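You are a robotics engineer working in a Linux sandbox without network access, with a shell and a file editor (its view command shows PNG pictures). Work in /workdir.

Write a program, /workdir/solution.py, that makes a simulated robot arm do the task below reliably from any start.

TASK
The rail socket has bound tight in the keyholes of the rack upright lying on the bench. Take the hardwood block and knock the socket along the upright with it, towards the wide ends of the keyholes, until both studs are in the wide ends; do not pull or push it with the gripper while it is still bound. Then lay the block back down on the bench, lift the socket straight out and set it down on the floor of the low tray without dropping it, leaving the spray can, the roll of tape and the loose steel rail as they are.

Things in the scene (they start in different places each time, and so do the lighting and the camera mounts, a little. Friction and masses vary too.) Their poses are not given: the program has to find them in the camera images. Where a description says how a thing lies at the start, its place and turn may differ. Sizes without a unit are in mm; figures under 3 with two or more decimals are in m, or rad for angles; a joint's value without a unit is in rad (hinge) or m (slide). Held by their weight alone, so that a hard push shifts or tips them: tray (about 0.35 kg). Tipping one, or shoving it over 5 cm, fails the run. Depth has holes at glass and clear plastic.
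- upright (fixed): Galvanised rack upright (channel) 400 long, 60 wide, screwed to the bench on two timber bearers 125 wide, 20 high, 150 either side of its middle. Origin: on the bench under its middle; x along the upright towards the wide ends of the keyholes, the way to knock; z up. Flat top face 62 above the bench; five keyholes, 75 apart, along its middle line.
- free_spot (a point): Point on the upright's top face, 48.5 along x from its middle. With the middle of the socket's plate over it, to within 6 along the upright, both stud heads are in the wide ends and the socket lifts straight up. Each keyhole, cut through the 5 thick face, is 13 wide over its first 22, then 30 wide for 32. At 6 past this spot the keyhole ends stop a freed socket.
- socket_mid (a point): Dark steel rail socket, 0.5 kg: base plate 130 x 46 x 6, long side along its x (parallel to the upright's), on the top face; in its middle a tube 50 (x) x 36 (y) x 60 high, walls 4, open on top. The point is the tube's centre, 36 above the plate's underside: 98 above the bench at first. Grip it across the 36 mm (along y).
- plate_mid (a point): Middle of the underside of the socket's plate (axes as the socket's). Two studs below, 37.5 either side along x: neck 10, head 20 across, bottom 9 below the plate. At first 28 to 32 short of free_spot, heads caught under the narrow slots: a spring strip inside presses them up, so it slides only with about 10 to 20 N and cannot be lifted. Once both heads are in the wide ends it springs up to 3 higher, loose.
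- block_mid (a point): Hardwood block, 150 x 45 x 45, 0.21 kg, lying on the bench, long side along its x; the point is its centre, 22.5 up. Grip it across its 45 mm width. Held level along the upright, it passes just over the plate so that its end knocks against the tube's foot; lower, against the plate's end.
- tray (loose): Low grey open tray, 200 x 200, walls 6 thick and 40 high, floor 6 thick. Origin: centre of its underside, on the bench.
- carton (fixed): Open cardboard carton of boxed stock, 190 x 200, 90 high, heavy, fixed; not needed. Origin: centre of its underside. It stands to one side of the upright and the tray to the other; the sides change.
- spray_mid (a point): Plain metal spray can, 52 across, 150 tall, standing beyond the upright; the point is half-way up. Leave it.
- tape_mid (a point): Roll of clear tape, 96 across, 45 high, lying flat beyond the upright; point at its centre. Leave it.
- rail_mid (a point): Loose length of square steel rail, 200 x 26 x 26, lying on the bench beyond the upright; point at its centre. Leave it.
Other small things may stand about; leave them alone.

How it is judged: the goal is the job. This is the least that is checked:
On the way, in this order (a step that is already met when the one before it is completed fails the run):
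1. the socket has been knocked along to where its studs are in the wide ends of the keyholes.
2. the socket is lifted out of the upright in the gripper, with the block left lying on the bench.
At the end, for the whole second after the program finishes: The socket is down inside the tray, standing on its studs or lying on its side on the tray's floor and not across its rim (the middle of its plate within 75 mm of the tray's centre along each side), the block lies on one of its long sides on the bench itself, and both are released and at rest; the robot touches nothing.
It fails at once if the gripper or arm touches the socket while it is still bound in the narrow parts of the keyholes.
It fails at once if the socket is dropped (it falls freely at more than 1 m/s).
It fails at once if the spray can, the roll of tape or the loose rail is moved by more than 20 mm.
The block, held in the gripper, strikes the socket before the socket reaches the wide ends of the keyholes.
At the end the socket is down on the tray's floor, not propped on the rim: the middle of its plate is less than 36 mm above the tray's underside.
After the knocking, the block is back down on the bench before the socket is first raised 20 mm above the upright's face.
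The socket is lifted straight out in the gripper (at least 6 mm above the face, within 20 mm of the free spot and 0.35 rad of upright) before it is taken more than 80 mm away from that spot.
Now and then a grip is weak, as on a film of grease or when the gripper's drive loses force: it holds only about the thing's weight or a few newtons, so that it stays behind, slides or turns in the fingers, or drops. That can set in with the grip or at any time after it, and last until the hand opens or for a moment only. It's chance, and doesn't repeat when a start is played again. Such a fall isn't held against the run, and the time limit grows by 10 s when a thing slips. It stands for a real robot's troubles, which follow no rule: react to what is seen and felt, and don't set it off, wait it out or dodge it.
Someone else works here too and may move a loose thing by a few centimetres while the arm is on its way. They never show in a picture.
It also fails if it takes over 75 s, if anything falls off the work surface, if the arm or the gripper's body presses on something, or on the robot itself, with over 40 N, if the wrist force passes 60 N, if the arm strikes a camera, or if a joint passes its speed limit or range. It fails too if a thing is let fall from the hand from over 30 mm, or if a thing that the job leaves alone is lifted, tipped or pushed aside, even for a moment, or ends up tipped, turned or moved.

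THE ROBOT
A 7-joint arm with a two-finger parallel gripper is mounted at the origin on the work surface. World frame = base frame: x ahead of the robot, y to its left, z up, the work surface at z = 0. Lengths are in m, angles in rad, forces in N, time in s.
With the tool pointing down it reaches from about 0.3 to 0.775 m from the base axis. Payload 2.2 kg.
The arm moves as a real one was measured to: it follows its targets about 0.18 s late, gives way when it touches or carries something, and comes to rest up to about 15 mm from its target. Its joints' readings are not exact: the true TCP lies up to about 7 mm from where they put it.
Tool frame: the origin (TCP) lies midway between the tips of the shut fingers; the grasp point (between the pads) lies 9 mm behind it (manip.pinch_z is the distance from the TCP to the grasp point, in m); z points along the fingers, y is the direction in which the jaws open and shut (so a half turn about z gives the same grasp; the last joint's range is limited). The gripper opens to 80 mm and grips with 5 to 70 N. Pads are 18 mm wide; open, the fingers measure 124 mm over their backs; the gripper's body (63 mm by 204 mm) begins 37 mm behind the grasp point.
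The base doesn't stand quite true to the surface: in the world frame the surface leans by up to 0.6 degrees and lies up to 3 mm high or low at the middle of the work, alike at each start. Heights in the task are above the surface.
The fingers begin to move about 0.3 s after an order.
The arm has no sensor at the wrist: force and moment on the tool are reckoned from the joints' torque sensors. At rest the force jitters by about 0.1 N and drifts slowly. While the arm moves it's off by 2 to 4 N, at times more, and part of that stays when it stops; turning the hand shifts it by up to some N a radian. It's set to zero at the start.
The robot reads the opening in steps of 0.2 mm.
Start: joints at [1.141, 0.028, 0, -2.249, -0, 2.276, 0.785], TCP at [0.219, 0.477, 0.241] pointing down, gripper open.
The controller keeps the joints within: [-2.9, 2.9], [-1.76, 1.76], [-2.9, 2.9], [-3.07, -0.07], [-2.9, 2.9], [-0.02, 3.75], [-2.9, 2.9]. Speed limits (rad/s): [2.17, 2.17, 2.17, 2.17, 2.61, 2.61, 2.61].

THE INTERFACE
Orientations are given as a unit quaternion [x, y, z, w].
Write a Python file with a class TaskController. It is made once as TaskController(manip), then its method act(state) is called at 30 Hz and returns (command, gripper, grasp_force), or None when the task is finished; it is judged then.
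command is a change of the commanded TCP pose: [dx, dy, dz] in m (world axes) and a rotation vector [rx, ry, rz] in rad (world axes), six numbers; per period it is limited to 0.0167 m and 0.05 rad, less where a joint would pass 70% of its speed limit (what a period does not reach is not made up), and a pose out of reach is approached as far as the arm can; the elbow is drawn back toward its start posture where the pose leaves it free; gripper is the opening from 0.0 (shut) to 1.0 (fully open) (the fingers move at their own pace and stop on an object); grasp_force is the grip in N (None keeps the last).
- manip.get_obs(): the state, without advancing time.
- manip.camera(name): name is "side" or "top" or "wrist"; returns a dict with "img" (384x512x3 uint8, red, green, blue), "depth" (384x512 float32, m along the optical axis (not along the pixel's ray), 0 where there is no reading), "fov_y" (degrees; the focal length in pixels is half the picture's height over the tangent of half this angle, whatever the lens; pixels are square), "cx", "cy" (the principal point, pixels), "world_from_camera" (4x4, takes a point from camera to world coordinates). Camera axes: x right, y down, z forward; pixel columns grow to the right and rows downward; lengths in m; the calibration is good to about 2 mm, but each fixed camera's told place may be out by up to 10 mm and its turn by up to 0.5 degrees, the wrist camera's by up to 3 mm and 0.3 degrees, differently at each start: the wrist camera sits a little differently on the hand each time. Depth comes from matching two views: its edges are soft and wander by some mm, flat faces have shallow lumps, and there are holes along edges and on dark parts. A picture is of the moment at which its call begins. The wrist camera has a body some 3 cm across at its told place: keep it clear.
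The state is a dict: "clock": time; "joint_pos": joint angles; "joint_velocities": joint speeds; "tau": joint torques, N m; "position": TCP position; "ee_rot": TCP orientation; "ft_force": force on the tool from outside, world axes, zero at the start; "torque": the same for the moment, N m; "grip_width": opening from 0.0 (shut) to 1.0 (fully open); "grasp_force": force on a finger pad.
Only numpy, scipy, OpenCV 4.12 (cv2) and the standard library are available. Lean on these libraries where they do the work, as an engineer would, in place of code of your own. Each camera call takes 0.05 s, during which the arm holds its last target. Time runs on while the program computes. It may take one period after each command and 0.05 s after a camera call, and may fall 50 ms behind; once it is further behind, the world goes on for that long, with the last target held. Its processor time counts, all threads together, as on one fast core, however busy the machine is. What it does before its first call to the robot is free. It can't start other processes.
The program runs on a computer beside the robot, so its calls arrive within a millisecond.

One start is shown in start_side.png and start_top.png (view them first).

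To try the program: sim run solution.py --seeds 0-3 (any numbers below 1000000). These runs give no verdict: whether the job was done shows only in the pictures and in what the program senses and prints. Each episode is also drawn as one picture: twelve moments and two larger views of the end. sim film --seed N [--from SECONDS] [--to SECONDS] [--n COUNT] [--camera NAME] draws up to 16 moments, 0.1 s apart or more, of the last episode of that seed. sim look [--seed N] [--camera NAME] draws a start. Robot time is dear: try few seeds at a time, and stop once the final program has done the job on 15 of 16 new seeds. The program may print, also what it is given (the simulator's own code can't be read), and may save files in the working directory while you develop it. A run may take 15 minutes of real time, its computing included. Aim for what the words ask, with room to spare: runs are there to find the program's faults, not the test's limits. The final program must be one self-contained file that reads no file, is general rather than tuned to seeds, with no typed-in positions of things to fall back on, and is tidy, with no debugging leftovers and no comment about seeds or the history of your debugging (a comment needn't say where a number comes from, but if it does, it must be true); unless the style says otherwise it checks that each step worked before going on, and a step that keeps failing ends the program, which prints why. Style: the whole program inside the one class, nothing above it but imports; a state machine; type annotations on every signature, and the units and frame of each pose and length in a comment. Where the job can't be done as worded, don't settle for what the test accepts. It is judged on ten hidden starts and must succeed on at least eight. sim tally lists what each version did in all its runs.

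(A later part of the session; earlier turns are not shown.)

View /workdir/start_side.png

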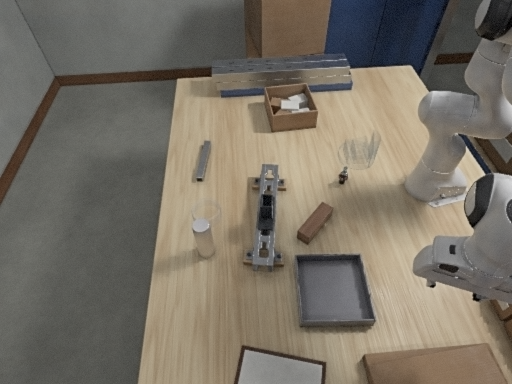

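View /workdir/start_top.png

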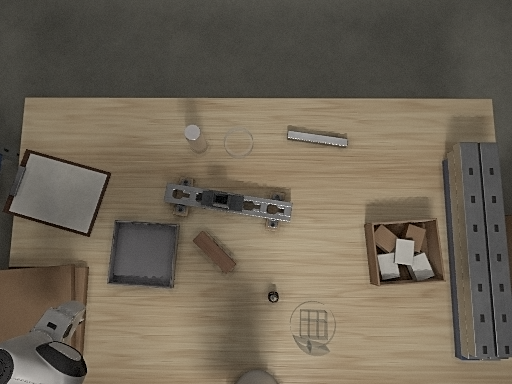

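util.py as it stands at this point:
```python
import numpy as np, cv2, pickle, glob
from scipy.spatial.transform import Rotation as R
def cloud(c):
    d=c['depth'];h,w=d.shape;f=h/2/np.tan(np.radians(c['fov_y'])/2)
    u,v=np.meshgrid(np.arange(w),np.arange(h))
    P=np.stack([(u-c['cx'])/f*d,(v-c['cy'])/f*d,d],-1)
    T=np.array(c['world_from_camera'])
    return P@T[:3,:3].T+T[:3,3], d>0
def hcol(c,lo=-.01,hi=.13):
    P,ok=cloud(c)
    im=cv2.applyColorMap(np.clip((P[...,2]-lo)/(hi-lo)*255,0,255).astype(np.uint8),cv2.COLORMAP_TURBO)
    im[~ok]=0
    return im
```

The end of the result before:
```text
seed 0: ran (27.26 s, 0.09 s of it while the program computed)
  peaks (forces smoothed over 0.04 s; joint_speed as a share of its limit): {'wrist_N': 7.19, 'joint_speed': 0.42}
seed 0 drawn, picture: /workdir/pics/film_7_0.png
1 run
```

View /workdir/pics/film_7_0.png

```bash
cd /workdir; cat > t2.py <<'E'
from util import *
np.set_printoptions(precision=1,suppress=True,linewidth=200)
log,pics=pickle.load(open('p1.pkl','rb'))
for i,l in enumerate(log):
    if i%4==0 or l['tag'][0]=='k':
        er=(R.from_quat(l['ee_rot'])*R.from_quat(l['cmdR']).inv()).as_rotvec()*1000
        print(f"{l['clock']:.2f} {l['tag']:3}",l['position']*1000,'p-cmd',(l['position']-l['cmd'])*1000,'p-ref',(l['position']-l['ref'])*1000,'r-cmd',er,'F',l['ft_force'],f"{l['grip_width']*80:.1f} {l['grasp_force']:.0f}")
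names=['up2','blk','blk2','grip','over','ready','k1','k3','r3','over2','over3','lift']
ims=[np.hstack([pics[n]['wrist']['img'][...,::-1],hcol(pics[n]['wrist'],0,.22)]) for n in names]
cv2.imwrite('m.png',np.vstack([np.hstack(ims[i:i+2]) for i in range(0,12,2)]))
E
python3 t2.py
```

View /workdir/m.png

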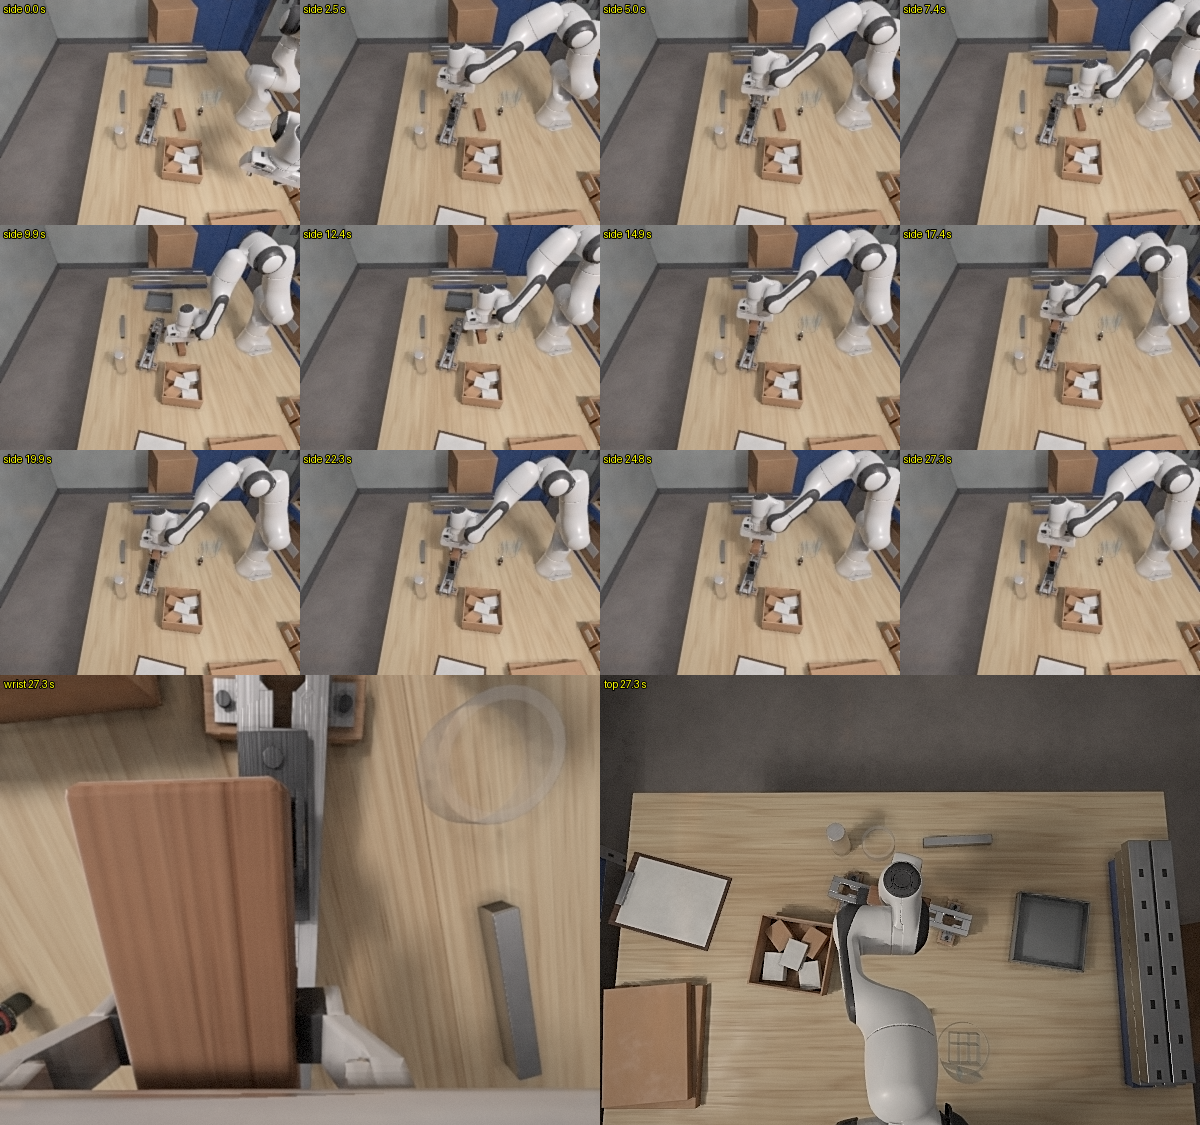

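```text
0.00 a   [218.9 477.6 242. ] p-cmd [-0.3  0.4  0. ] p-ref [-0.3  0.4  0. ] r-cmd [ 0.  -0.  -0.1] F [0. 0. 0.] 80.0 0
0.13 a   [219.  477.6 242. ] p-cmd [-7.4  9.8  0.4] p-ref [-7.4  9.8  0.4] r-cmd [ 0.  -0.  -2.8] F [-0.1 -0.1 -0. ] 80.0 0
0.27 a   [221.7 476.3 242. ] p-cmd [-20.1  29.    1.3] p-ref [-20.1  29.    1.3] r-cmd [ -0.1  -0.1 -14.2] F [-1.7 -0.4  0.1] 80.0 0
0.40 a   [233.2 467.5 239.8] p-cmd [-31.1  50.    0.5] p-ref [-31.1  50.    0.5] r-cmd [ -5.    1.9 -31.9] F [-1.4  1.   0.3] 80.0 0
0.53 a   [254.7 445.4 236.7] p-cmd [-37.8  65.2  -1. ] p-ref [-37.8  65.2  -1. ] r-cmd [-14.1   7.1 -44.1] F [-1.1  2.8 -1.1] 80.0 0
0.67 a   [283.9 411.9 235.2] p-cmd [-41.   74.9  -0.7] p-ref [-41.   74.9  -0.7] r-cmd [-18.9  10.6 -53.8] F [-2.1  1.1 -1.8] 80.0 0
0.80 a   [317.6 370.  234.5] p-cmd [-42.9  80.    0.7] p-ref [-42.9  80.    0.7] r-cmd [-19.7  10.9 -60.8] F [-0.9  1.7 -1.3] 80.0 0
0.93 a   [353.  322.2 233.6] p-cmd [-44.7  81.6   2. ] p-ref [-44.7  81.6   2. ] r-cmd [-18.4  10.5 -65.5] F [-1.9  0.8 -1.5] 80.0 0
1.07 a   [388.8 271.3 232.3] p-cmd [-46.5  80.3   2.9] p-ref [-46.5  80.3   2.9] r-cmd [-15.1  10.2 -68.3] F [-1.1  0.1 -0.4] 80.0 0
1.20 a   [422.1 218.8 231.7] p-cmd [-49.7  76.3   4.5] p-ref [-49.7  76.3   4.5] r-cmd [ -7.2   8.8 -68.9] F [ 0.6  1.7 -1.4] 80.0 0
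1.33 a   [450.7 165.5 231.1] p-cmd [-55.2  68.3   5.8] p-ref [-55.2  68.3   5.8] r-cmd [ -1.2   2.7 -64.5] F [-1.9  0.6 -0.5] 80.0 0
1.47 a   [479.8 116.  231.1] p-cmd [-56.6  59.3   7.7] p-ref [-56.6  59.3   7.7] r-cmd [ -4.7  -5.2 -57.5] F [-2.   0.9 -0.3] 80.0 0
1.60 a   [509.6  73.7 230.7] p-cmd [-52.4  50.7   8.8] p-ref [-52.4  50.7   8.8] r-cmd [ -3.6 -13.4 -53.3] F [-0.9  2.3 -2.1] 80.0 0
1.73 a   [537.6  37.5 228.7] p-cmd [-43.5  39.9   7.9] p-ref [-43.5  39.9   7.9] r-cmd [ -5.5 -20.9 -48.5] F [ 0.1  0.8 -1.4] 80.0 0
1.87 a   [560.5   7.5 225.8] p-cmd [-32.   25.    5.7] p-ref [-32.   25.    5.7] r-cmd [-11.6 -20.5 -42.4] F [-2.1  2.4 -2.2] 80.0 0
2.00 a   [577.3 -14.2 223.2] p-cmd [-18.    6.9   3.2] p-ref [-18.    6.9   3.2] r-cmd [-18.2 -17.1 -35.2] F [-2.2  1.  -2.8] 80.0 0
2.13 a   [586.8 -24.2 221. ] p-cmd [-8.5 -3.   1. ] p-ref [-8.5 -3.   1. ] r-cmd [-22.6 -13.1 -28.7] F [-1.8  1.  -3.1] 80.0 0
2.27 a   [590.4 -24.  219.8] p-cmd [-4.9 -2.8 -0.2] p-ref [-4.9 -2.8 -0.2] r-cmd [-22.  -10.7 -24.4] F [-4.2  1.  -0.9] 80.0 0
2.40 a   [591.5 -21.2 219.8] p-cmd [-3.7 -0.  -0.2] p-ref [-3.7 -0.  -0.2] r-cmd [-17.5 -10.5 -20.4] F [-2.9  0.8 -2.7] 80.0 0
2.53 a   [592.1 -20.  219.7] p-cmd [-3.1  1.2 -0.3] p-ref [-3.1  1.2 -0.3] r-cmd [-13.1 -10.7 -19.1] F [-2.4 -0.1 -1.5] 80.0 0
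2.67 a   [592.5 -19.8 219.4] p-cmd [-2.8  1.3 -0.6] p-ref [-2.8  1.3 -0.6] r-cmd [ -9.1 -10.5 -19.6] F [-1.3  0.1 -1.5] 80.0 0
2.80 a   [592.7 -19.7 219. ] p-cmd [-2.6  1.5 -1. ] p-ref [-2.6  1.5 -1. ] r-cmd [ -5.2 -10.2 -20.1] F [-1.7 -0.3 -1.6] 80.0 0
2.93 a   [592.9 -19.3 218.7] p-cmd [-2.3  1.8 -1.3] p-ref [-2.3  1.8 -1.3] r-cmd [ -1.5 -10.  -20.2] F [-0.9  0.1 -1.1] 80.0 0
3.22 as  [593.3 -18.8 218.2] p-cmd [-2.4  2.9 -2.2] p-ref [-1.9  2.4 -1.8] r-cmd [  5.3 -12.1 -25.3] F [ 0.  -0.2 -1.3] 80.0 0
3.35 as  [593.6 -18.7 218.4] p-cmd [-2.7  3.8 -2.5] p-ref [-1.7  2.4 -1.6] r-cmd [  7.5 -15.  -30.5] F [-0.8 -0.2 -1. ] 80.0 0
3.48 as  [593.9 -19.  219. ] p-cmd [-2.9  4.2 -2.3] p-ref [-1.4  2.1 -1. ] r-cmd [  7.7 -15.6 -32.2] F [-2.7  1.  -0.2] 80.0 0
3.62 as  [594.2 -19.7 219.9] p-cmd [-3.   4.1 -1.6] p-ref [-1.1  1.5 -0.1] r-cmd [  7.  -15.2 -32.8] F [-2.9  0.5 -2. ] 80.0 0
3.75 as  [594.5 -20.3 220.6] p-cmd [-3.   3.8 -0.8] p-ref [-0.8  0.8  0.6] r-cmd [  6.3 -14.4 -32.9] F [-2.8  1.4 -2.9] 80.0 0
3.88 as  [594.6 -20.8 220.9] p-cmd [-3.   3.5 -0.2] p-ref [-0.6  0.4  0.9] r-cmd [  5.8 -13.8 -32.4] F [-2.5  0.1 -1.7] 80.0 0
4.02 as  [594.7 -21.  220.9] p-cmd [-3.1  3.4  0.1] p-ref [-0.5  0.2  0.9] r-cmd [  5.5 -13.3 -31.3] F [-3.3  1.4 -1.3] 80.0 0
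4.15 as  [594.8 -21.1 220.8] p-cmd [-3.2  3.3  0.3] p-ref [-0.4  0.1  0.8] r-cmd [  5.5 -12.9 -29.7] F [-3.   1.8 -1. ] 80.0 0
4.28 as  [594.8 -21.1 220.6] p-cmd [-3.3  3.3  0.4] p-ref [-0.4  0.   0.6] r-cmd [  5.7 -12.6 -27.7] F [-2.2  1.5 -1.5] 80.0 0
4.47 b   [594.9 -21.2 220.4] p-cmd [-0.1  2.6  1.8] p-ref [ 2.8 -0.7  2. ] r-cmd [  6.  -12.2 -31.6] F [-2.4  1.2 -2. ] 80.0 0
4.60 b   [594.8 -21.2 220.2] p-cmd [12.4  0.3  7.9] p-ref [15.3 -3.   8.1] r-cmd [  5.4 -11.8 -54.4] F [-2.6  0.8 -1.3] 80.0 0
4.73 b   [592.9 -20.1 217.9] p-cmd [30.2 -2.4 15.5] p-ref [33.2 -5.7 15.7] r-cmd [  2.9  -6.6 -81.4] F [-1.7  0.6  0.4] 80.0 0
4.87 b   [583.3 -17.7 207.4] p-cmd [45.1 -4.6 17.2] p-ref [48.  -7.9 17.5] r-cmd [  -0.3    7.4 -101.9] F [-2.3 -0.7 -0.5] 80.0 0
5.00 b   [566.1 -13.9 192.8] p-cmd [54.2 -5.9 15.9] p-ref [57.1 -9.1 16.1] r-cmd [  -2.8   15.1 -114. ] F [-2.8  0.3 -1.5] 80.0 0
5.13 b   [542.9  -9.1 178.3] p-cmd [56.7 -5.9 14.3] p-ref [59.6 -9.1 14.5] r-cmd [  -3.9   19.  -116.9] F [-2.2  0.1 -0.4] 80.0 0
5.27 b   [516.8  -3.7 165. ] p-cmd [53.  -4.7 12.2] p-ref [56.  -8.  12.5] r-cmd [  -3.8   20.9 -110.8] F [-2.5  0.2  0.2] 80.0 0
5.40 b   [491.1   1.4 152.9] p-cmd [43.9 -2.8  8.5] p-ref [46.8 -6.   8.7] r-cmd [ -3.1  21.5 -95.7] F [-3.4 -0.6 -2. ] 80.0 0
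5.53 b   [469.1   5.6 143.1] p-cmd [29.8 -0.1  2.7] p-ref [32.7 -3.4  2.9] r-cmd [ -2.   21.3 -71.8] F [-3.9 -0.2 -1.5] 80.0 0
5.67 b   [453.8   8.2 136.9] p-cmd [14.9  2.5 -3.3] p-ref [17.8 -0.8 -3.1] r-cmd [ -0.7  20.1 -46.4] F [-2.2 -0.3 -0.5] 80.0 0
5.80 b   [447.1   9.1 135.4] p-cmd [ 8.2  3.4 -4.9] p-ref [11.1  0.1 -4.6] r-cmd [  0.4  17.7 -35.6] F [-4.8  1.5 -1.3] 80.0 0
5.93 b   [445.9   8.9 136.2] p-cmd [ 7.   3.2 -4.1] p-ref [ 9.9 -0.1 -3.8] r-cmd [  1.2  15.3 -32.5] F [-3.4  0.5 -1.4] 80.0 0
6.07 b   [446.1   8.7 136.8] p-cmd [ 7.1  2.9 -3.4] p-ref [10.1 -0.3 -3.2] r-cmd [  1.6  14.  -31.6] F [-3.5  1.4 -1.4] 80.0 0
6.20 b   [446.1   8.6 136.8] p-cmd [ 7.2  2.9 -3.4] p-ref [10.1 -0.4 -3.2] r-cmd [  1.7  13.9 -31.2] F [-3.4  1.6 -1.9] 80.0 0
6.33 bs  [446.1   8.7 136.8] p-cmd [ 8.8  2.9 -3.9] p-ref [10.1 -0.3 -3.2] r-cmd [  1.3  18.2 -31.5] F [-3.4  1.7 -2. ] 80.0 0
6.47 bs  [445.9   8.7 136.8] p-cmd [11.8  2.8 -5. ] p-ref [ 9.9 -0.3 -3.2] r-cmd [  0.5  25.2 -32.1] F [-3.6  1.7 -1.5] 80.0 0
6.60 bs  [444.4   8.7 136.9] p-cmd [13.2  2.8 -5.9] p-ref [ 8.4 -0.3 -3.1] r-cmd [  0.4  26.9 -32.1] F [-3.8  0.7 -0.7] 80.0 0
6.73 bs  [441.7   8.8 137.6] p-cmd [12.6  2.8 -6.1] p-ref [ 5.7 -0.2 -2.4] r-cmd [  0.9  25.5 -31.8] F [-3.4  1.6 -1.8] 80.0 0
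6.87 bs  [438.9   8.9 138.7] p-cmd [11.1  2.8 -5.5] p-ref [ 2.9 -0.1 -1.3] r-cmd [  1.7  22.5 -31.4] F [-5.6  2.6 -2.1] 80.0 0
7.00 bs  [436.7   9.  139.9] p-cmd [ 9.3  3.  -4.5] p-ref [ 0.7  0.  -0.1] r-cmd [  2.5  19.3 -31. ] F [-5.5  1.1 -1.6] 80.0 0
7.13 bs  [435.3   9.1 140.6] p-cmd [ 7.9  3.  -3.6] p-ref [-0.7  0.1  0.6] r-cmd [  3.2  16.7 -30.7] F [-5.3  1.5 -0.6] 80.0 0
7.27 bs  [434.7   9.1 140.8] p-cmd [ 7.   3.1 -3.2] p-ref [-1.3  0.1  0.8] r-cmd [  3.7  15.1 -30.6] F [-4.1  1.9 -1.3] 80.0 0
7.40 bs  [434.7   9.1 140.8] p-cmd [ 6.5  3.1 -3. ] p-ref [-1.3  0.1  0.8] r-cmd [  4.   14.3 -30.6] F [-3.9  1.1 -1.4] 80.0 0
7.58 c   [434.7   9.1 140.8] p-cmd [ 6.3  3.1 -1.4] p-ref [-1.3  0.1  2.3] r-cmd [  4.   13.9 -30.4] F [-3.4  1.2 -1.5] 80.0 0
7.72 c   [434.7   9.  140.7] p-cmd [6.3 3.1 9.1] p-ref [-1.3  0.  12.7] r-cmd [  4.   13.3 -30.4] F [-2.9  1.5 -1.7] 80.0 0
7.85 c   [433.8   8.9 139.1] p-cmd [ 5.4  3.  25.3] p-ref [-2.2 -0.1 28.9] r-cmd [  4.1   8.5 -30.5] F [-2.5  1.   0.3] 80.0 0
7.98 c   [432.    8.8 130.5] p-cmd [ 3.6  2.8 38.7] p-ref [-4.  -0.2 42.3] r-cmd [  3.4   2.5 -30.2] F [-4.5  0.   1.6] 80.0 0
8.12 c   [430.5   8.5 113. ] p-cmd [ 2.   2.5 43.9] p-ref [-5.5 -0.5 47.5] r-cmd [  1.2  -0.1 -29. ] F [-4.6 -0.2  0.4] 80.0 0
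8.25 c   [429.1   8.1  90.1] p-cmd [ 0.7  2.1 41.3] p-ref [-6.9 -0.9 44.9] r-cmd [ -1.7   0.5 -27.4] F [-5.6 -0.8  0.6] 80.0 0
8.38 c   [426.    7.7  66.2] p-cmd [-2.4  1.8 32. ] p-ref [-10.   -1.3  35.6] r-cmd [ -4.2   2.7 -25.7] F [-5.9  1.5 -0. ] 80.0 0
8.52 c   [422.2   7.4  46.2] p-cmd [-6.2  1.5 17.6] p-ref [-13.8  -1.6  21.2] r-cmd [ -5.9   5.2 -24.4] F [-4.7 -0.8 -0.5] 80.0 0
8.65 c   [420.7   7.3  33.7] p-cmd [-7.7  1.4  5.1] p-ref [-15.3  -1.7   8.7] r-cmd [ -6.8   7.2 -23.8] F [-5.3  0.1 -0.1] 80.0 0
8.78 c   [421.5   7.3  29.6] p-cmd [-6.9  1.4  1. ] p-ref [-14.5  -1.7   4.6] r-cmd [ -7.    7.8 -23.6] F [-4.   0.4 -0.6] 80.0 0
8.92 c   [423.    7.4  30. ] p-cmd [-5.4  1.4  1.4] p-ref [-13.   -1.6   5. ] r-cmd [ -6.7   5.5 -23.7] F [-4.7  0.6 -0.2] 80.0 0
9.05 c   [423.8   7.4  30.3] p-cmd [-4.6  1.5  1.7] p-ref [-12.2  -1.6   5.3] r-cmd [ -6.5   4.2 -23.8] F [-6.2 -0.8 -0.7] 80.0 0
9.18 cs  [423.8   7.4  30.3] p-cmd [-6.5  1.2  2.6] p-ref [-12.2  -1.6   5.3] r-cmd [ -8.    2.3 -22.7] F [-6.3 -0.8 -0.5] 80.0 0
9.32 cs  [424.4   7.6  30.5] p-cmd [-9.8  0.9  4.5] p-ref [-11.6  -1.4   5.5] r-cmd [-10.5  -2.3 -20.5] F [-6.  -0.2  0.1] 80.0 0
9.45 cs  [427.1   8.   31. ] p-cmd [-10.3   0.9   6.8] p-ref [-8.9 -1.   6. ] r-cmd [-11.7 -10.4 -18.6] F [-6.3 -0.2 -1.3] 80.0 0
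9.58 cs  [430.7   8.2  30.1] p-cmd [-8.8  0.8  7.7] p-ref [-5.3 -0.8  5.1] r-cmd [-12.4 -18.3 -17.2] F [-6.2 -0.2 -0.2] 80.0 0
9.72 cs  [433.5   8.2  28. ] p-cmd [-7.1  0.6  6.9] p-ref [-2.5 -0.8  3. ] r-cmd [-13.  -20.9 -16.4] F [-5.4 -1.7 -1. ] 80.0 0
9.85 cs  [435.3   8.3  25.9] p-cmd [-5.7  0.4  5.3] p-ref [-0.7 -0.7  0.9] r-cmd [-13.6 -19.3 -15.6] F [-3.9 -0.5  1. ] 80.0 0
9.98 cs  [436.5   8.4  24.4] p-cmd [-4.5  0.3  3.8] p-ref [ 0.5 -0.6 -0.6] r-cmd [-14.  -16.7 -14.8] F [-5.1 -2.2  1.4] 80.0 0
10.12 cs  [437.1   8.5  23.8] p-cmd [-3.7  0.3  2.9] p-ref [ 1.1 -0.5 -1.2] r-cmd [-14.2 -14.5 -13.9] F [-5.1  0.1  1.1] 80.0 0
10.30 g   [437.2   8.7  23.8] p-cmd [-3.5  0.4  2.9] p-ref [ 1.2 -0.3 -1.2] r-cmd [-13.4 -12.5 -14.1] F [-4.6 -0.5  0.9] 80.0 0
10.43 g   [437.2   8.7  23.8] p-cmd [-3.5  0.5  2.9] p-ref [ 1.2 -0.3 -1.2] r-cmd [-13.1 -12.2 -14.2] F [-4.7 -0.5  0.8] 80.0 0
10.57 g   [437.2   8.7  23.8] p-cmd [-3.6  0.5  2.8] p-ref [ 1.2 -0.3 -1.2] r-cmd [-13.  -12.1 -14.3] F [-4.8 -0.3  0.9] 76.6 0
10.70 g   [437.2   8.7  23.8] p-cmd [-3.6  0.5  2.8] p-ref [ 1.2 -0.3 -1.2] r-cmd [-12.9 -12.1 -14.3] F [-4.6 -0.2  1. ] 64.5 0
10.83 g   [437.    8.8  23.8] p-cmd [-3.7  0.5  2.8] p-ref [ 1.  -0.2 -1.2] r-cmd [-12.8 -11.5 -14.3] F [-5.7 -0.1  2.3] 51.2 0
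10.97 g   [436.8   8.8  23.7] p-cmd [-3.9  0.6  2.7] p-ref [ 0.8 -0.2 -1.3] r-cmd [-12.7 -10.4 -14.3] F [-5.   0.6  0.7] 44.4 60
11.10 g   [436.8   8.8  23.7] p-cmd [-3.9  0.6  2.7] p-ref [ 0.8 -0.2 -1.3] r-cmd [-12.6 -10.4 -14.3] F [-5.   0.3  0.6] 44.4 60
11.23 g   [436.8   8.8  23.7] p-cmd [-3.9  0.6  2.7] p-ref [ 0.8 -0.2 -1.3] r-cmd [-12.5 -10.4 -14.4] F [-5.   0.5  0.5] 44.4 60
11.37 g   [436.8   8.8  23.7] p-cmd [-3.9  0.6  2.7] p-ref [ 0.8 -0.2 -1.3] r-cmd [-12.4 -10.4 -14.5] F [-5.3  0.3  0.5] 44.4 60
11.55 l   [436.8   8.8  23.7] p-cmd [-3.9  0.6 -4.3] p-ref [ 0.8 -0.2 -8.4] r-cmd [-12.4 -10.4 -14.5] F [-5.1  0.5  0.4] 44.4 60
11.68 l   [436.9   8.8  23.7] p-cmd [ -3.8   0.6 -22.7] p-ref [  0.9  -0.2 -26.7] r-cmd [-12.4  -8.6 -14.5] F [-5.   0.3 -1.2] 44.4 60
11.82 l   [437.5   8.8  27. ] p-cmd [ -3.2   0.5 -45. ] p-ref [  1.5  -0.2 -49.1] r-cmd [-12.6  -1.4 -14.6] F [-4.2  0.9 -4.9] 44.4 60
11.95 l   [440.2   8.8  41.9] p-cmd [ -0.5   0.6 -58.8] p-ref [  4.2  -0.2 -62.8] r-cmd [-12.5   3.1 -14.7] F [-3.   0.2 -5.1] 44.4 60
12.08 l   [444.4   9.   68.4] p-cmd [  3.7   0.7 -59.9] p-ref [  8.4  -0.  -64. ] r-cmd [-12.3   3.4 -14.8] F [-4.8  1.1 -2. ] 44.4 60
12.22 l   [447.2   9.1 100. ] p-cmd [  6.5   0.8 -50.9] p-ref [ 11.2   0.1 -55. ] r-cmd [-12.    1.6 -14.8] F [-5.4  0.4 -3.1] 44.4 60
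12.35 l   [447.6   9.1 129.1] p-cmd [  6.8   0.9 -35. ] p-ref [ 11.6   0.1 -39. ] r-cmd [-11.6  -0.5 -14.8] F [-5.4  1.1 -1.2] 44.4 60
12.48 l   [446.4   9.2 150.5] p-cmd [  5.7   0.9 -15.4] p-ref [ 10.4   0.2 -19.5] r-cmd [-11.4  -2.6 -14.8] F [-1.3  0.4 -1.2] 44.4 60
12.62 l   [445.6   9.2 160.8] p-cmd [ 4.9  0.9 -5.1] p-ref [ 9.6  0.2 -9.2] r-cmd [-11.2  -4.3 -14.8] F [-4.4  0.7 -2.5] 44.4 60
12.75 l   [445.1   9.2 161.9] p-cmd [ 4.4  0.9 -4.1] p-ref [ 9.1  0.2 -8.1] r-cmd [-11.3  -2.9 -14.8] F [-4.2  1.2 -3.2] 44.4 60
12.88 l   [444.9   9.2 161.8] p-cmd [ 4.2  0.9 -4.1] p-ref [ 8.9  0.2 -8.2] r-cmd [-11.3  -2.  -14.8] F [-3.4  1.2 -3.3] 44.4 60
13.02 l   [444.9   9.1 161.8] p-cmd [ 4.2  0.9 -4.1] p-ref [ 8.9  0.1 -8.2] r-cmd [-11.3  -1.9 -14.8] F [-3.2  0.8 -3.4] 44.4 60
13.20 m   [444.9   9.2 161.8] p-cmd [-3.4  2.8 -4.6] p-ref [ 1.3  2.1 -8.7] r-cmd [-11.1  -1.9   0.6] F [-3.2  0.9 -3.3] 44.4 60
13.33 m   [445.    8.6 161.9] p-cmd [-23.1   7.3  -5.8] p-ref [-18.4   6.6  -9.8] r-cmd [-10.7  -2.4  39.3] F [-6.   0.9 -3.5] 44.4 60
13.47 m   [451.4   5.4 164.7] p-cmd [-44.4  11.1  -4.8] p-ref [-39.7  10.4  -8.8] r-cmd [-10.3  -9.3  84.9] F [-8.1  0.8 -3.7] 44.4 60
13.60 m   [469.7  -0.5 170. ] p-cmd [-57.   13.1  -1.4] p-ref [-52.3  12.4  -5.5] r-cmd [-10.5 -16.9 111. ] F [-5.1  0.3 -2.1] 44.4 60
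13.73 m   [496.6  -8.2 174.7] p-cmd [-59.9  13.    1.3] p-ref [-55.2  12.2  -2.7] r-cmd [-11.6 -20.9 117.9] F [-2.9  0.5 -2.9] 44.4 60
13.87 m   [526.6 -16.6 177. ] p-cmd [-54.3  10.8   2. ] p-ref [-49.6  10.   -2. ] r-cmd [-13.7 -20.6 108.8] F [-6.   2.8 -2.4] 44.4 60
14.00 m   [554.6 -24.1 177. ] p-cmd [-40.5   6.9   1.2] p-ref [-35.8   6.1  -2.8] r-cmd [-15.  -17.7  83.8] F [-0.4  1.6 -3.2] 44.4 60
14.13 m   [576.2 -29.5 175.5] p-cmd [-20.9   2.   -0.4] p-ref [-16.2   1.3  -4.5] r-cmd [-15.9 -13.6  48.3] F [-2.7  0.7 -3.4] 44.4 60
14.27 m   [587.9 -31.7 173.1] p-cmd [-9.2 -0.3 -2.8] p-ref [-4.5 -1.  -6.9] r-cmd [-16.6  -9.4  29.8] F [-3.3  0.8 -3. ] 44.4 60
14.40 m   [591.5 -32.  171.6] p-cmd [-5.6 -0.5 -4.3] p-ref [-0.9 -1.3 -8.4] r-cmd [-16.8  -6.4  23.6] F [-2.3 -0.8 -2.5] 44.4 60
14.53 m   [592.2 -32.  171.8] p-cmd [-4.9 -0.6 -4.1] p-ref [-0.2 -1.3 -8.2] r-cmd [-16.8  -5.4  21.3] F [-3.  -0.6 -2.1] 44.4 60
14.67 m   [592.5 -32.1 172.3] p-cmd [-4.6 -0.6 -3.7] p-ref [ 0.1 -1.3 -7.7] r-cmd [-16.8  -5.4  20.4] F [-2.8 -0.5 -3.4] 44.4 60
14.85 n   [592.5 -32.1 172.3] p-cmd [-2.4  6.7 -3.6] p-ref [ 2.3  5.9 -7.7] r-cmd [-16.8  -5.3  19.9] F [-2.9 -0.4 -3.8] 44.4 60
14.98 n   [592.4 -34.1 172.3] p-cmd [ 2.7 22.2 -3.7] p-ref [ 7.4 21.5 -7.7] r-cmd [-16.8  -5.1  16.4] F [-3.3  1.8 -3.9] 44.4 60
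15.12 n   [591.6 -44.  172.3] p-cmd [ 8.4 34.  -3.7] p-ref [13.1 33.2 -7.7] r-cmd [-17.1  -4.3   0.1] F [-3.3  3.  -2.5] 44.4 60
15.25 n   [589.6 -63.5 172.2] p-cmd [12.2 33.6 -3.7] p-ref [16.9 32.9 -7.8] r-cmd [-19.   -3.  -14.2] F [-1.4  1.6 -3.3] 44.4 60
15.38 n   [586.3 -87.3 172.1] p-cmd [12.  20.3 -3.9] p-ref [16.7 19.6 -7.9] r-cmd [-21.5  -1.4 -20.7] F [-3.9 -0.7 -3.4] 44.4 60
15.52 n   [ 582.4 -105.7  171.4] p-cmd [ 8.3  2.4 -1.2] p-ref [13.1  1.6 -5.3] r-cmd [-22.7   0.9 -23.5] F [-3.  -1.5 -2.9] 44.4 60
15.65 n   [ 580.1 -112.2  170.4] p-cmd [ 6.  -4.1 10.2] p-ref [10.7 -4.9  6.2] r-cmd [-22.2   3.6 -23.2] F [ 1.   0.7 -3.5] 44.4 60
15.78 n   [ 577.1 -111.2  166.4] p-cmd [ 3.  -3.1 24.2] p-ref [ 7.7 -3.8 20.1] r-cmd [-20.7  10.6 -21.2] F [-1.7  1.5 -3.1] 44.4 60
< truncated lines 117-123 >
... 1.7 -3.8] 44.4 60
16.85 ns  [ 573.3 -108.3   94.4] p-cmd [ 0.5 -0.5 -7.3] p-ref [ 3.9 -1.  -8.6] r-cmd [-24.3  26.6 -14.7] F [-1.4  1.7 -3.5] 44.4 60
16.98 ns  [ 574.3 -108.4   94.8] p-cmd [ 2.9 -0.9 -9.6] p-ref [ 4.9 -1.  -8.2] r-cmd [-26.5  30.8 -14.6] F [-1.2 -0.1 -3.6] 44.4 60
17.12 ns  [ 575.8 -108.7   95.7] p-cmd [  6.2  -1.6 -11.2] p-ref [ 6.4 -1.4 -7.3] r-cmd [-27.5  30.2 -15.5] F [-1.7  0.9 -2.2] 44.4 60
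17.25 ns  [ 576.6 -109.    97.6] p-cmd [  9.2  -2.4 -11.3] p-ref [ 7.2 -1.6 -5.4] r-cmd [-26.5  27.6 -16.4] F [-2.8  0.1 -3.9] 44.4 60
17.38 ns  [ 575.6 -108.8   99.9] p-cmd [ 10.4  -2.7 -10.3] p-ref [ 6.2 -1.5 -3.1] r-cmd [-24.7  24.7 -17. ] F [-1.2 -1.3 -3.9] 44.4 60
17.52 ns  [ 573.5 -108.4  101.9] p-cmd [ 9.9 -2.7 -8.9] p-ref [ 4.1 -1.1 -1.1] r-cmd [-23.2  22.6 -17. ] F [-2.7 -2.8 -5.3] 44.4 60
17.65 ns  [ 571.4 -107.8  103.1] p-cmd [ 8.6 -2.3 -7.7] p-ref [ 2.  -0.5  0.1] r-cmd [-22.1  21.3 -16.8] F [-3.3 -1.5 -6.7] 44.4 60
17.75 k0  [ 570.  -107.4  103.6] p-cmd [ 7.  -3.6 -7.2] p-ref [ 0.2 -1.7  0.6] r-cmd [-21.5  20.6 -16.7] F [-3.9  1.3 -4.6] 44.4 60
17.93 k0  [ 568.7 -106.9  103.6] p-cmd [ 4.3 -7.5 -7.1] p-ref [-2.5 -5.6  0.6] r-cmd [-20.9  20.1 -16.6] F [-2.3  1.5 -4. ] 44.4 60
17.97 k0  [ 568.5 -106.9  103.6] p-cmd [  2.4 -13.6  -7.1] p-ref [ -4.5 -11.7   0.6] r-cmd [-20.9  20.1 -16.6] F [-2.1  1.1 -3.8] 44.4 60
18.00 k0  [ 568.5 -106.8  103.6] p-cmd [  0.2 -20.5  -7.2] p-ref [ -6.7 -18.6   0.6] r-cmd [-20.8  20.1 -16.5] F [-2.2  1.  -3.3] 44.4 60
18.03 k0  [ 568.5 -106.4  103.6] p-cmd [ -1.8 -27.1  -7.2] p-ref [ -8.7 -25.2   0.6] r-cmd [-20.6  20.  -15.9] F [-1.3  0.2 -2.6] 44.4 60
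18.07 k0  [ 568.7 -105.4  103.6] p-cmd [ -3.5 -32.3  -7.2] p-ref [-10.3 -30.4   0.6] r-cmd [-20.   19.8 -14.4] F [-1.6  0.7 -2.9] 44.4 60
18.10 k0  [ 569.1 -103.6  103.6] p-cmd [ -4.4 -34.8  -7.2] p-ref [-11.3 -32.9   0.6] r-cmd [-18.9  19.4 -11.7] F [-2.6 -1.5 -2.4] 44.4 60
18.13 k0  [ 569.7 -100.8  103.6] p-cmd [ -4.4 -33.7  -7.2] p-ref [-11.2 -31.8   0.6] r-cmd [-17.4  18.9  -7.4] F [-1.2 -0.4 -3.9] 44.4 60
18.17 k0  [570.4 -97.2 103.6] p-cmd [ -3.7 -30.   -7.2] p-ref [-10.5 -28.1   0.6] r-cmd [-15.8  18.3  -2.1] F [-1.7 -1.3 -4.6] 44.4 60
18.20 k0  [571.2 -92.7 103.6] p-cmd [ -2.9 -25.6  -7.1] p-ref [ -9.7 -23.6   0.6] r-cmd [-14.3  17.7   2.5] F [-4.  -2.4 -3.7] 44.4 60
18.23 k0  [572.  -87.7 103.7] p-cmd [ -2.  -20.6  -7.1] p-ref [ -8.9 -18.7   0.7] r-cmd [-12.9  17.1   6.6] F [-3.5 -1.5 -2.2] 44.4 60
18.27 k0  [572.8 -82.7 103.7] p-cmd [ -1.2 -15.6  -7.1] p-ref [ -8.  -13.7   0.7] r-cmd [-11.8  16.7  10.2] F [-1.1  0.4 -3.5] 44.4 60
18.30 k0  [573.5 -78.1 103.7] p-cmd [ -0.5 -11.   -7. ] p-ref [-7.3 -9.1  0.7] r-cmd [-10.9  16.3  13.2] F [-0.8 -5.7 -1.9] 44.4 60
18.33 k0  [574.  -75.  103.8] p-cmd [ 0.  -7.9 -7. ] p-ref [-6.8 -6.   0.8] r-cmd [-10.8  15.9  14. ] F [-2.  -4.5 -3.8] 44.4 60
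18.37 k0  [574.4 -73.2 103.8] p-cmd [ 0.3 -6.1 -7. ] p-ref [-6.5 -4.2  0.8] r-cmd [-10.8  15.6  14.1] F [-3.5 -4.4 -2.5] 44.4 60
18.40 k0  [574.5 -72.4 103.8] p-cmd [ 0.5 -5.2 -6.9] p-ref [-6.3 -3.3  0.8] r-cmd [-10.8  15.3  13.8] F [-2.4 -4.2 -2.6] 44.4 60
18.43 k0  [574.6 -72.3 103.8] p-cmd [ 0.5 -5.2 -6.9] p-ref [-6.3 -3.2  0.8] r-cmd [-10.8  15.2  13.4] F [-2.9 -3.6 -2.1] 44.4 60
18.47 r0  [574.6 -72.3 103.8] p-cmd [ 0.8 -4.2 -6.9] p-ref [-6.  -2.3  0.8] r-cmd [-10.9  15.2  13.3] F [-2.7 -3.7 -2.1] 44.4 60
18.65 r0  [574.6 -72.4 103.8] p-cmd [ 5.6 11.5 -6.9] p-ref [-1.3 13.4  0.8] r-cmd [-10.9  15.2  13.2] F [-2.7 -2.2 -2. ] 44.4 60
18.78 r0  [574.2 -75.4 103.8] p-cmd [ 8.8 20.4 -6.9] p-ref [ 1.9 22.4  0.8] r-cmd [-11.   15.3   8. ] F [-1.5  2.7 -2.4] 44.4 60
18.92 r0  [572.6 -86.8 103.8] p-cmd [ 7.1  9.1 -6.9] p-ref [ 0.3 11.   0.8] r-cmd [-12.2  15.5  -8.4] F [-0.8  0.  -2. ] 44.4 60
19.05 r0  [571.1 -95.8 103.8] p-cmd [ 5.7  0.1 -6.9] p-ref [-1.1  2.   0.8] r-cmd [-12.7  15.6 -17.3] F [ 0.1 -0.5 -3.4] 44.4 60
19.18 r0  [570.9 -97.3 103.8] p-cmd [ 5.5 -1.5 -6.9] p-ref [-1.4  0.4  0.8] r-cmd [-12.7  15.6 -19. ] F [-1.3  2.3 -2.8] 44.4 60
19.22 k1  [570.9 -97.3 103.8] p-cmd [ 5.  -3.1 -6.9] p-ref [-1.9 -1.2  0.8] r-cmd [-12.7  15.6 -18.9] F [-1.   2.4 -2.8] 44.4 60
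19.35 k1  [570.9 -97.3 103.8] p-cmd [ 3.7 -7.4 -6.9] p-ref [-3.2 -5.5  0.8] r-cmd [-12.7  15.6 -18.9] F [-1.5  2.  -3.3] 44.4 60
19.38 k1  [570.9 -97.3 103.8] p-cmd [  1.8 -13.6  -6.9] p-ref [ -5.  -11.7   0.8] r-cmd [-12.7  15.6 -19. ] F [-1.6  2.1 -3.4] 44.4 60
19.42 k1  [570.9 -97.3 103.8] p-cmd [ -0.3 -20.6  -6.9] p-ref [ -7.1 -18.7   0.8] r-cmd [-12.7  15.6 -18.9] F [-1.5  1.6 -3.2] 44.4 60
19.45 k1  [570.9 -97.1 103.8] p-cmd [ -2.4 -27.4  -6.9] p-ref [ -9.2 -25.5   0.8] r-cmd [-12.6  15.6 -18.6] F [-1.3  1.  -3.1] 44.4 60
19.48 k1  [571.  -96.3 103.8] p-cmd [ -4.1 -32.8  -6.9] p-ref [-10.9 -30.8   0.8] r-cmd [-12.2  15.5 -17.4] F [-1.6  0.5 -2.4] 44.4 60
19.52 k1  [571.3 -94.7 103.8] p-cmd [ -5.1 -35.5  -6.9] p-ref [-12.  -33.6   0.8] r-cmd [-11.7  15.4 -14.8] F [-0.8 -0.1 -2.1] 44.4 60
19.55 k1  [571.7 -92.1 103.8] p-cmd [ -5.2 -34.5  -6.9] p-ref [-12.  -32.6   0.8] r-cmd [-11.   15.2 -10.4] F [-1.3  0.4 -1.9] 44.4 60
19.58 k1  [572.3 -88.3 103.8] p-cmd [ -4.6 -30.8  -6.9] p-ref [-11.4 -28.9   0.8] r-cmd [-10.2  15.1  -5. ] F [-0.7  0.2 -2.6] 44.4 60
19.62 k1  [573.  -83.7 103.8] p-cmd [ -3.9 -26.1  -6.9] p-ref [-10.7 -24.2   0.8] r-cmd [-9.3 15.  -0.1] F [-1.4 -0.7 -2.1] 44.4 60
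19.65 k1  [573.8 -78.5 103.8] p-cmd [ -3.1 -20.9  -6.9] p-ref [-10.  -19.    0.8] r-cmd [-8.4 14.9  4.1] F [-2.8  0.9 -0.4] 44.4 60
19.68 k1  [574.5 -73.1 103.9] p-cmd [ -2.4 -15.6  -6.9] p-ref [ -9.3 -13.7   0.9] r-cmd [-7.5 14.8  8. ] F [-2.2 -0.4 -0.9] 44.4 60
19.72 k1  [575.  -68.9 103.9] p-cmd [ -1.9 -11.4  -6.9] p-ref [-8.7 -9.5  0.9] r-cmd [-7.4 14.6  9.6] F [-2.  -2.8 -2.8] 44.4 60
19.75 k1  [575.5 -66.  103.9] p-cmd [-1.4 -8.4 -6.8] p-ref [-8.3 -6.5  0.9] r-cmd [-7.4 14.3 10.5] F [-2.6 -1.7 -3.1] 44.4 60
19.78 k1  [575.7 -64.1 103.9] p-cmd [-1.2 -6.5 -6.8] p-ref [-8.  -4.6  0.9] r-cmd [-7.4 14.2 10.9] F [-2.2 -2.7 -2.5] 44.4 60
19.82 k1  [575.9 -63.1 104. ] p-cmd [-1.  -5.5 -6.8] p-ref [-7.9 -3.6  1. ] r-cmd [-7.4 14.1 10.9] F [-2.8 -3.5 -2.8] 44.4 60
19.85 k1  [575.9 -62.8 104. ] p-cmd [-1.  -5.2 -6.8] p-ref [-7.8 -3.3  1. ] r-cmd [-7.4 14.  10.6] F [-2.9 -3.2 -3.1] 44.4 60
20.00 r1  [575.9 -62.8 104. ] p-cmd [ 1.2  2.2 -6.8] p-ref [-5.6  4.1  1. ] r-cmd [-7.4 14.  10.6] F [-2.8 -2.3 -2.8] 44.4 60
20.13 r1  [575.8 -63.4 104. ] p-cmd [ 6.5 19.2 -6.8] p-ref [-0.4 21.2  1. ] r-cmd [-7.6 14.1  9.6] F [-2.4  1.5 -2.4] 44.4 60
20.27 r1  [575.  -70.4 103.9] p-cmd [ 6.7 15.9 -6.8] p-ref [-0.1 17.8  0.9] r-cmd [-8.7 14.2 -2. ] F [-1.8  1.1 -4. ] 44.4 60
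20.40 r1  [573.5 -82.1 103.9] p-cmd [ 5.2  4.2 -6.8] p-ref [-1.7  6.1  0.9] r-cmd [-10.1  14.4 -15.5] F [-1.4 -0.1 -1.7] 44.4 60
20.53 r1  [572.8 -86.9 103.9] p-cmd [ 4.5 -0.6 -6.8] p-ref [-2.4  1.3  0.9] r-cmd [-10.2  14.4 -20.2] F [ 0.3  0.2 -3.2] 44.4 60
20.63 k2  [572.7 -87.  103.9] p-cmd [ 4.  -2.4 -6.8] p-ref [-2.9 -0.4  0.9] r-cmd [-10.2  14.5 -20.4] F [ 0.5  1.  -3.7] 44.4 60
20.77 k2  [572.7 -87.  103.9] p-cmd [ 2.7 -6.7 -6.8] p-ref [-4.2 -4.8  0.9] r-cmd [-10.2  14.4 -20.4] F [ 0.4  1.6 -3.2] 44.4 60
20.80 k2  [572.7 -87.  103.9] p-cmd [  0.8 -12.8  -6.8] p-ref [ -6.  -10.9   0.9] r-cmd [-10.2  14.4 -20.4] F [ 0.3  1.4 -3.3] 44.4 60
20.83 k2  [572.7 -87.  103.9] p-cmd [ -1.3 -19.9  -6.8] p-ref [ -8.1 -18.    0.9] r-cmd [-10.2  14.5 -20.4] F [ 0.2  0.9 -2.9] 44.4 60
20.87 k2  [572.8 -86.8 103.9] p-cmd [ -3.4 -26.7  -6.8] p-ref [-10.2 -24.8   0.9] r-cmd [-10.1  14.4 -20. ] F [-0.2  0.2 -3.1] 44.4 60
20.90 k2  [572.9 -86.  103.9] p-cmd [ -5.1 -32.1  -6.8] p-ref [-11.9 -30.2   0.9] r-cmd [ -9.8  14.4 -18.8] F [-1.7 -0.3 -4.2] 44.4 60
20.93 k2  [573.1 -84.5 103.9] p-cmd [ -6.2 -34.9  -6.8] p-ref [-13.  -33.    0.9] r-cmd [ -9.4  14.3 -16.3] F [-2.7 -0.6 -5. ] 44.4 60
20.97 k2  [573.5 -81.9 103.9] p-cmd [ -6.3 -33.9  -6.8] p-ref [-13.1 -32.    0.9] r-cmd [ -8.8  14.2 -12. ] F [-2.1 -1.3 -2.1] 44.4 60
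21.00 k2  [574.  -78.2 103.9] p-cmd [ -5.8 -30.2  -6.8] p-ref [-12.6 -28.3   0.9] r-cmd [-8.1 14.1 -6.5] F [-2.1 -0.5 -1.9] 44.4 60
21.03 k2  [574.6 -73.6 104. ] p-cmd [ -5.1 -25.6  -6.8] p-ref [-12.  -23.7   1. ] r-cmd [-7.3 14.  -1.6] F [-1.6 -0.6 -3.8] 44.4 60
21.07 k2  [575.3 -68.4 104. ] p-cmd [ -4.5 -20.4  -6.8] p-ref [-11.4 -18.5   1. ] r-cmd [-6.4 13.9  2.7] F [-1.9 -1.1 -0.9] 44.4 60
21.10 k2  [575.9 -63.1 104. ] p-cmd [ -3.9 -15.2  -6.8] p-ref [-10.7 -13.2   1. ] r-cmd [-5.6 13.8  6.6] F [-2.1  1.3 -2.9] 44.4 60
21.13 k2  [576.4 -59.  104. ] p-cmd [ -3.4 -11.   -6.7] p-ref [-10.3  -9.1   1. ] r-cmd [-5.5 13.8  8.4] F [-1.9 -3.2 -2.3] 44.4 60
21.17 k2  [576.7 -56.  104. ] p-cmd [-3.1 -8.  -6.7] p-ref [-9.9 -6.1  1. ] r-cmd [-5.5 13.7  9.9] F [-3.2 -0.7 -0.6] 44.4 60
21.20 k2  [576.9 -53.7 104. ] p-cmd [-2.9 -5.7 -6.7] p-ref [-9.7 -3.8  1. ] r-cmd [-5.4 13.7 11.5] F [-3.2  1.2 -1.2] 44.4 60
21.23 k2  [577.1 -51.8 104. ] p-cmd [-2.7 -3.8 -6.7] p-ref [-9.5 -1.9  1. ] r-cmd [-5.2 13.7 13. ] F [-2.8 -2.1 -0.7] 44.4 60
21.27 k2  [577.2 -50.5 104.1] p-cmd [-2.6 -2.6 -6.7] p-ref [-9.4 -0.6  1.1] r-cmd [-5.2 13.7 14. ] F [-1.9 -0.2 -1.6] 44.4 60
21.30 r2  [577.3 -49.8 104.1] p-cmd [-2.2 -0.8 -6.7] p-ref [-9.1  1.1  1.1] r-cmd [-5.2 13.7 14.5] F [-3.8  1.7 -2.9] 44.4 60
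21.48 r2  [577.3 -49.5 104. ] p-cmd [ 2.6 15.3 -6.7] p-ref [-4.3 17.2  1. ] r-cmd [-5.2 13.7 14.6] F [-3.3  2.3 -2.3] 44.4 60
21.62 r2  [576.9 -53.6 104. ] p-cmd [ 5.8 23.1 -6.7] p-ref [-1.1 25.1  1. ] r-cmd [-6.  13.8  7.9] F [-2.5  2.1 -3.3] 44.4 60
21.75 r2  [575.6 -66.6 104. ] p-cmd [ 4.4 10.1 -6.7] p-ref [-2.4 12.   1. ] r-cmd [ -8.   14.1 -10.6] F [-0.3  4.1 -2.5] 44.4 60
21.88 r2  [574.4 -76.1 104. ] p-cmd [ 3.2  0.7 -6.7] p-ref [-3.6  2.6  1. ] r-cmd [ -8.8  14.1 -20. ] F [-2.1 -0.5 -1. ] 44.4 60
22.02 r2  [574.2 -77.4 104. ] p-cmd [ 3.1 -0.7 -6.7] p-ref [-3.8  1.3  1. ] r-cmd [ -8.8  14.1 -21.5] F [-2.3  1.6 -2.1] 44.4 60
22.05 k3  [574.2 -77.4 104. ] p-cmd [ 2.6 -2.3 -6.7] p-ref [-4.3 -0.4  1. ] r-cmd [ -8.8  14.1 -21.4] F [-2.6  1.3 -1.7] 44.4 60
22.18 k3  [574.2 -77.4 104. ] p-cmd [ 1.3 -6.7 -6.7] p-ref [-5.6 -4.7  1. ] r-cmd [ -8.8  14.1 -21.5] F [-2.3  1.4 -2.3] 44.4 60
22.22 k3  [574.2 -77.4 104. ] p-cmd [ -0.6 -12.8  -6.7] p-ref [ -7.4 -10.9   1. ] r-cmd [ -8.8  14.1 -21.5] F [-2.4  1.3 -2.2] 44.4 60
22.25 k3  [574.2 -77.4 104. ] p-cmd [ -2.7 -19.8  -6.7] p-ref [ -9.5 -17.9   1. ] r-cmd [ -8.8  14.1 -21.4] F [-2.6  1.2 -2.5] 44.4 60
22.28 k3  [574.3 -77.1 104. ] p-cmd [ -4.8 -26.6  -6.7] p-ref [-11.6 -24.7   1. ] r-cmd [ -8.7  14.1 -21. ] F [-2.7  0.8 -2.3] 44.4 60
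22.32 k3  [574.4 -76.3 104. ] p-cmd [ -6.5 -32.   -6.7] p-ref [-13.3 -30.    1. ] r-cmd [ -8.4  14.1 -19.8] F [-1.9 -0.1 -2.3] 44.4 60
22.35 k3  [574.6 -74.7 104. ] p-cmd [ -7.6 -34.7  -6.7] p-ref [-14.4 -32.8   1. ] r-cmd [ -8.   14.  -17.2] F [-2.1 -0.6 -1.7] 44.4 60
22.38 k3  [574.9 -72.1 104. ] p-cmd [ -7.7 -33.7  -6.7] p-ref [-14.6 -31.8   1. ] r-cmd [ -7.5  13.9 -12.8] F [-1.3  0.2 -2.5] 44.4 60
22.42 k3  [575.4 -68.4 104. ] p-cmd [ -7.3 -30.   -6.7] p-ref [-14.1 -28.1   1. ] r-cmd [-6.8 13.8 -7.3] F [-1.9 -0.5 -3.4] 44.4 60
22.45 k3  [575.9 -63.7 104. ] p-cmd [ -6.7 -25.3  -6.7] p-ref [-13.6 -23.4   1. ] r-cmd [-6.  13.7 -2.4] F [-1.6 -0.6 -1.5] 44.4 60
22.48 k3  [576.5 -58.5 104.1] p-cmd [ -6.2 -20.1  -6.7] p-ref [-13.  -18.2   1.1] r-cmd [-5.2 13.7  1.9] F [-3.6 -0.4 -3.3] 44.4 60
22.52 k3  [577.  -53.2 104.1] p-cmd [ -5.6 -14.8  -6.7] p-ref [-12.5 -12.9   1.1] r-cmd [-4.4 13.6  5.8] F [-1.4  2.4 -2.7] 44.4 60
22.55 k3  [577.5 -48.4 104.1] p-cmd [ -5.2 -10.   -6.6] p-ref [-12.   -8.1   1.1] r-cmd [-3.8 13.6  9. ] F [-2.9 -3.7 -4. ] 44.4 60
22.58 k3  [577.8 -44.7 104.2] p-cmd [-4.8 -6.3 -6.6] p-ref [-11.7  -4.4   1.2] r-cmd [-3.7 13.4 11.3] F [-3.3  0.2 -2.8] 44.4 60
22.62 k3  [578.1 -42.2 104.3] p-cmd [-4.6 -3.8 -6.5] p-ref [-11.4  -1.9   1.3] r-cmd [-4.  13.3 12. ] F [ -8.1 -13.2   0.4] 44.4 60
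22.65 k3  [578.1 -42.7 104.4] p-cmd [-4.5 -4.3 -6.4] p-ref [-11.4  -2.4   1.4] r-cmd [-4.9 13.2 10.2] F [-2.6 -3.2 -3.9] 44.4 60
22.68 k3  [578.1 -43.  104.4] p-cmd [-4.5 -4.6 -6.4] p-ref [-11.4  -2.7   1.4] r-cmd [-5.  13.2  9.7] F [-2.6 -2.1 -4. ] 44.4 60
22.83 r3  [578.1 -43.  104.4] p-cmd [-2.3  2.9 -6.4] p-ref [-9.2  4.8  1.4] r-cmd [-5.  13.2  9.7] F [-2.5 -1.6 -3.7] 44.4 60
22.97 r3  [578.1 -43.5 104.4] p-cmd [ 3.  20.  -6.4] p-ref [-3.9 21.9  1.4] r-cmd [-5.2 13.2  8.9] F [-1.9 -0.6 -3.2] 44.4 60
23.10 r3  [577.5 -50.5 104.4] p-cmd [ 3.5 16.6 -6.4] p-ref [-3.4 18.5  1.4] r-cmd [-6.4 13.4 -2.7] F [-1.7  1.2 -2.3] 44.4 60
23.23 r3  [576.3 -62.2 104.3] p-cmd [ 2.3  5.  -6.4] p-ref [-4.5  6.9  1.3] r-cmd [ -7.9  13.5 -16.8] F [-2.7  2.1 -1.5] 44.4 60
23.37 r3  [575.8 -67.  104.3] p-cmd [ 1.8  0.2 -6.4] p-ref [-5.1  2.1  1.3] r-cmd [ -8.1  13.5 -21.6] F [-1.8  1.2 -3. ] 44.4 60
23.60 m2  [575.8 -67.1 104.3] p-cmd [ 1.8  0.1 -8.4] p-ref [-5.1  2.  -0.6] r-cmd [ -8.1  13.5 -21.8] F [-1.5  1.4 -3.1] 44.4 60
23.73 m2  [575.9 -67.1 104.5] p-cmd [  1.8   0.1 -21.5] p-ref [ -5.    2.  -13.8] r-cmd [ -8.1  13.2 -21.8] F [-2.   0.3 -3.2] 44.4 60
23.87 m2  [577.3 -67.3 108.7] p-cmd [  3.3  -0.1 -37.8] p-ref [ -3.6   1.8 -30.1] r-cmd [ -8.9   7.  -21.8] F [-2.8  0.2 -4.5] 44.4 60
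24.00 m2  [578.3 -67.4 122. ] p-cmd [  4.3  -0.2 -45.7] p-ref [ -2.6   1.7 -38. ] r-cmd [ -9.5   2.3 -21.5] F [-2.1 -0.7 -5.1] 44.4 60
24.13 m2  [578.  -67.3 143.6] p-cmd [  4.   -0.1 -39.8] p-ref [ -2.8   1.8 -32.1] r-cmd [ -9.8   0.1 -20.9] F [-1.1  0.8 -4.2] 44.4 60
24.27 m2  [577.  -67.1 166.1] p-cmd [  3.    0.1 -21.6] p-ref [ -3.9   2.  -13.9] r-cmd [-10.1  -2.5 -20.2] F [-2.1 -0.3 -3.5] 44.4 60
24.40 m2  [575.8 -66.9 180.8] p-cmd [ 1.8  0.2 -7. ] p-ref [-5.   2.2  0.8] r-cmd [-10.4  -4.9 -19.8] F [-2.7 -0.1 -1.1] 44.4 60
24.53 m2  [575.3 -66.8 184.1] p-cmd [ 1.3  0.3 -3.7] p-ref [-5.5  2.2  4.1] r-cmd [-10.4  -4.7 -19.7] F [-3.6  1.5 -3.3] 44.4 60
24.67 m3  [575.  -66.8 183.9] p-cmd [ 0.8 -0.1 -4. ] p-ref [-6.   1.8  3.8] r-cmd [-10.2  -3.1 -19.7] F [-3.8  2.2 -2.6] 44.4 60
24.85 m3  [574.9 -66.8 183.9] p-cmd [-2.  -9.2 -6.7] p-ref [-8.8 -7.3  1. ] r-cmd [-10.2  -2.8 -19.7] F [-4.1  2.3 -2.7] 44.4 60
24.98 m3  [575.1 -64.8 183.9] p-cmd [ -6.9 -24.1 -11.8] p-ref [-13.7 -22.1  -4. ] r-cmd [ -9.8  -2.5 -16.4] F [-2.1 -0.7 -2.9] 44.4 60
25.12 m3  [577.  -54.4 185.2] p-cmd [-10.6 -32.5 -16. ] p-ref [-17.5 -30.6  -8.3] r-cmd [-8.  -2.2 -0.5] F [-1.6 -0.5 -3.4] 44.4 60
25.25 m3  [581.7 -35.8 190. ] p-cmd [-10.5 -29.3 -15.8] p-ref [-17.4 -27.4  -8.1] r-cmd [-4.8 -3.4  9.9] F [-2.  -1.7 -2.3] 44.4 60
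25.38 m3  [586.8 -15.6 196.3] p-cmd [ -7.3 -15.5 -11.5] p-ref [-14.2 -13.6  -3.7] r-cmd [-1.5 -5.  14.4] F [-0.2  0.2 -2.1] 44.4 60
25.52 m3  [590.1  -2.  201.1] p-cmd [-4.  -1.9 -6.7] p-ref [-10.9  -0.    1.1] r-cmd [ 0.4 -6.1 15.8] F [-3.7  1.1 -1.2] 44.4 60
25.65 m3  [591.1   1.2 202.6] p-cmd [-3.1  1.3 -5.1] p-ref [-9.9  3.2  2.6] r-cmd [ 0.7 -6.1 14.7] F [-1.9 -0.  -2.3] 44.4 60
25.78 m3  [591.    1.1 202.6] p-cmd [-3.2  1.2 -5.1] p-ref [-10.    3.1   2.6] r-cmd [ 0.6 -5.5 13.9] F [-2.1 -0.1 -1.2] 44.4 60
```

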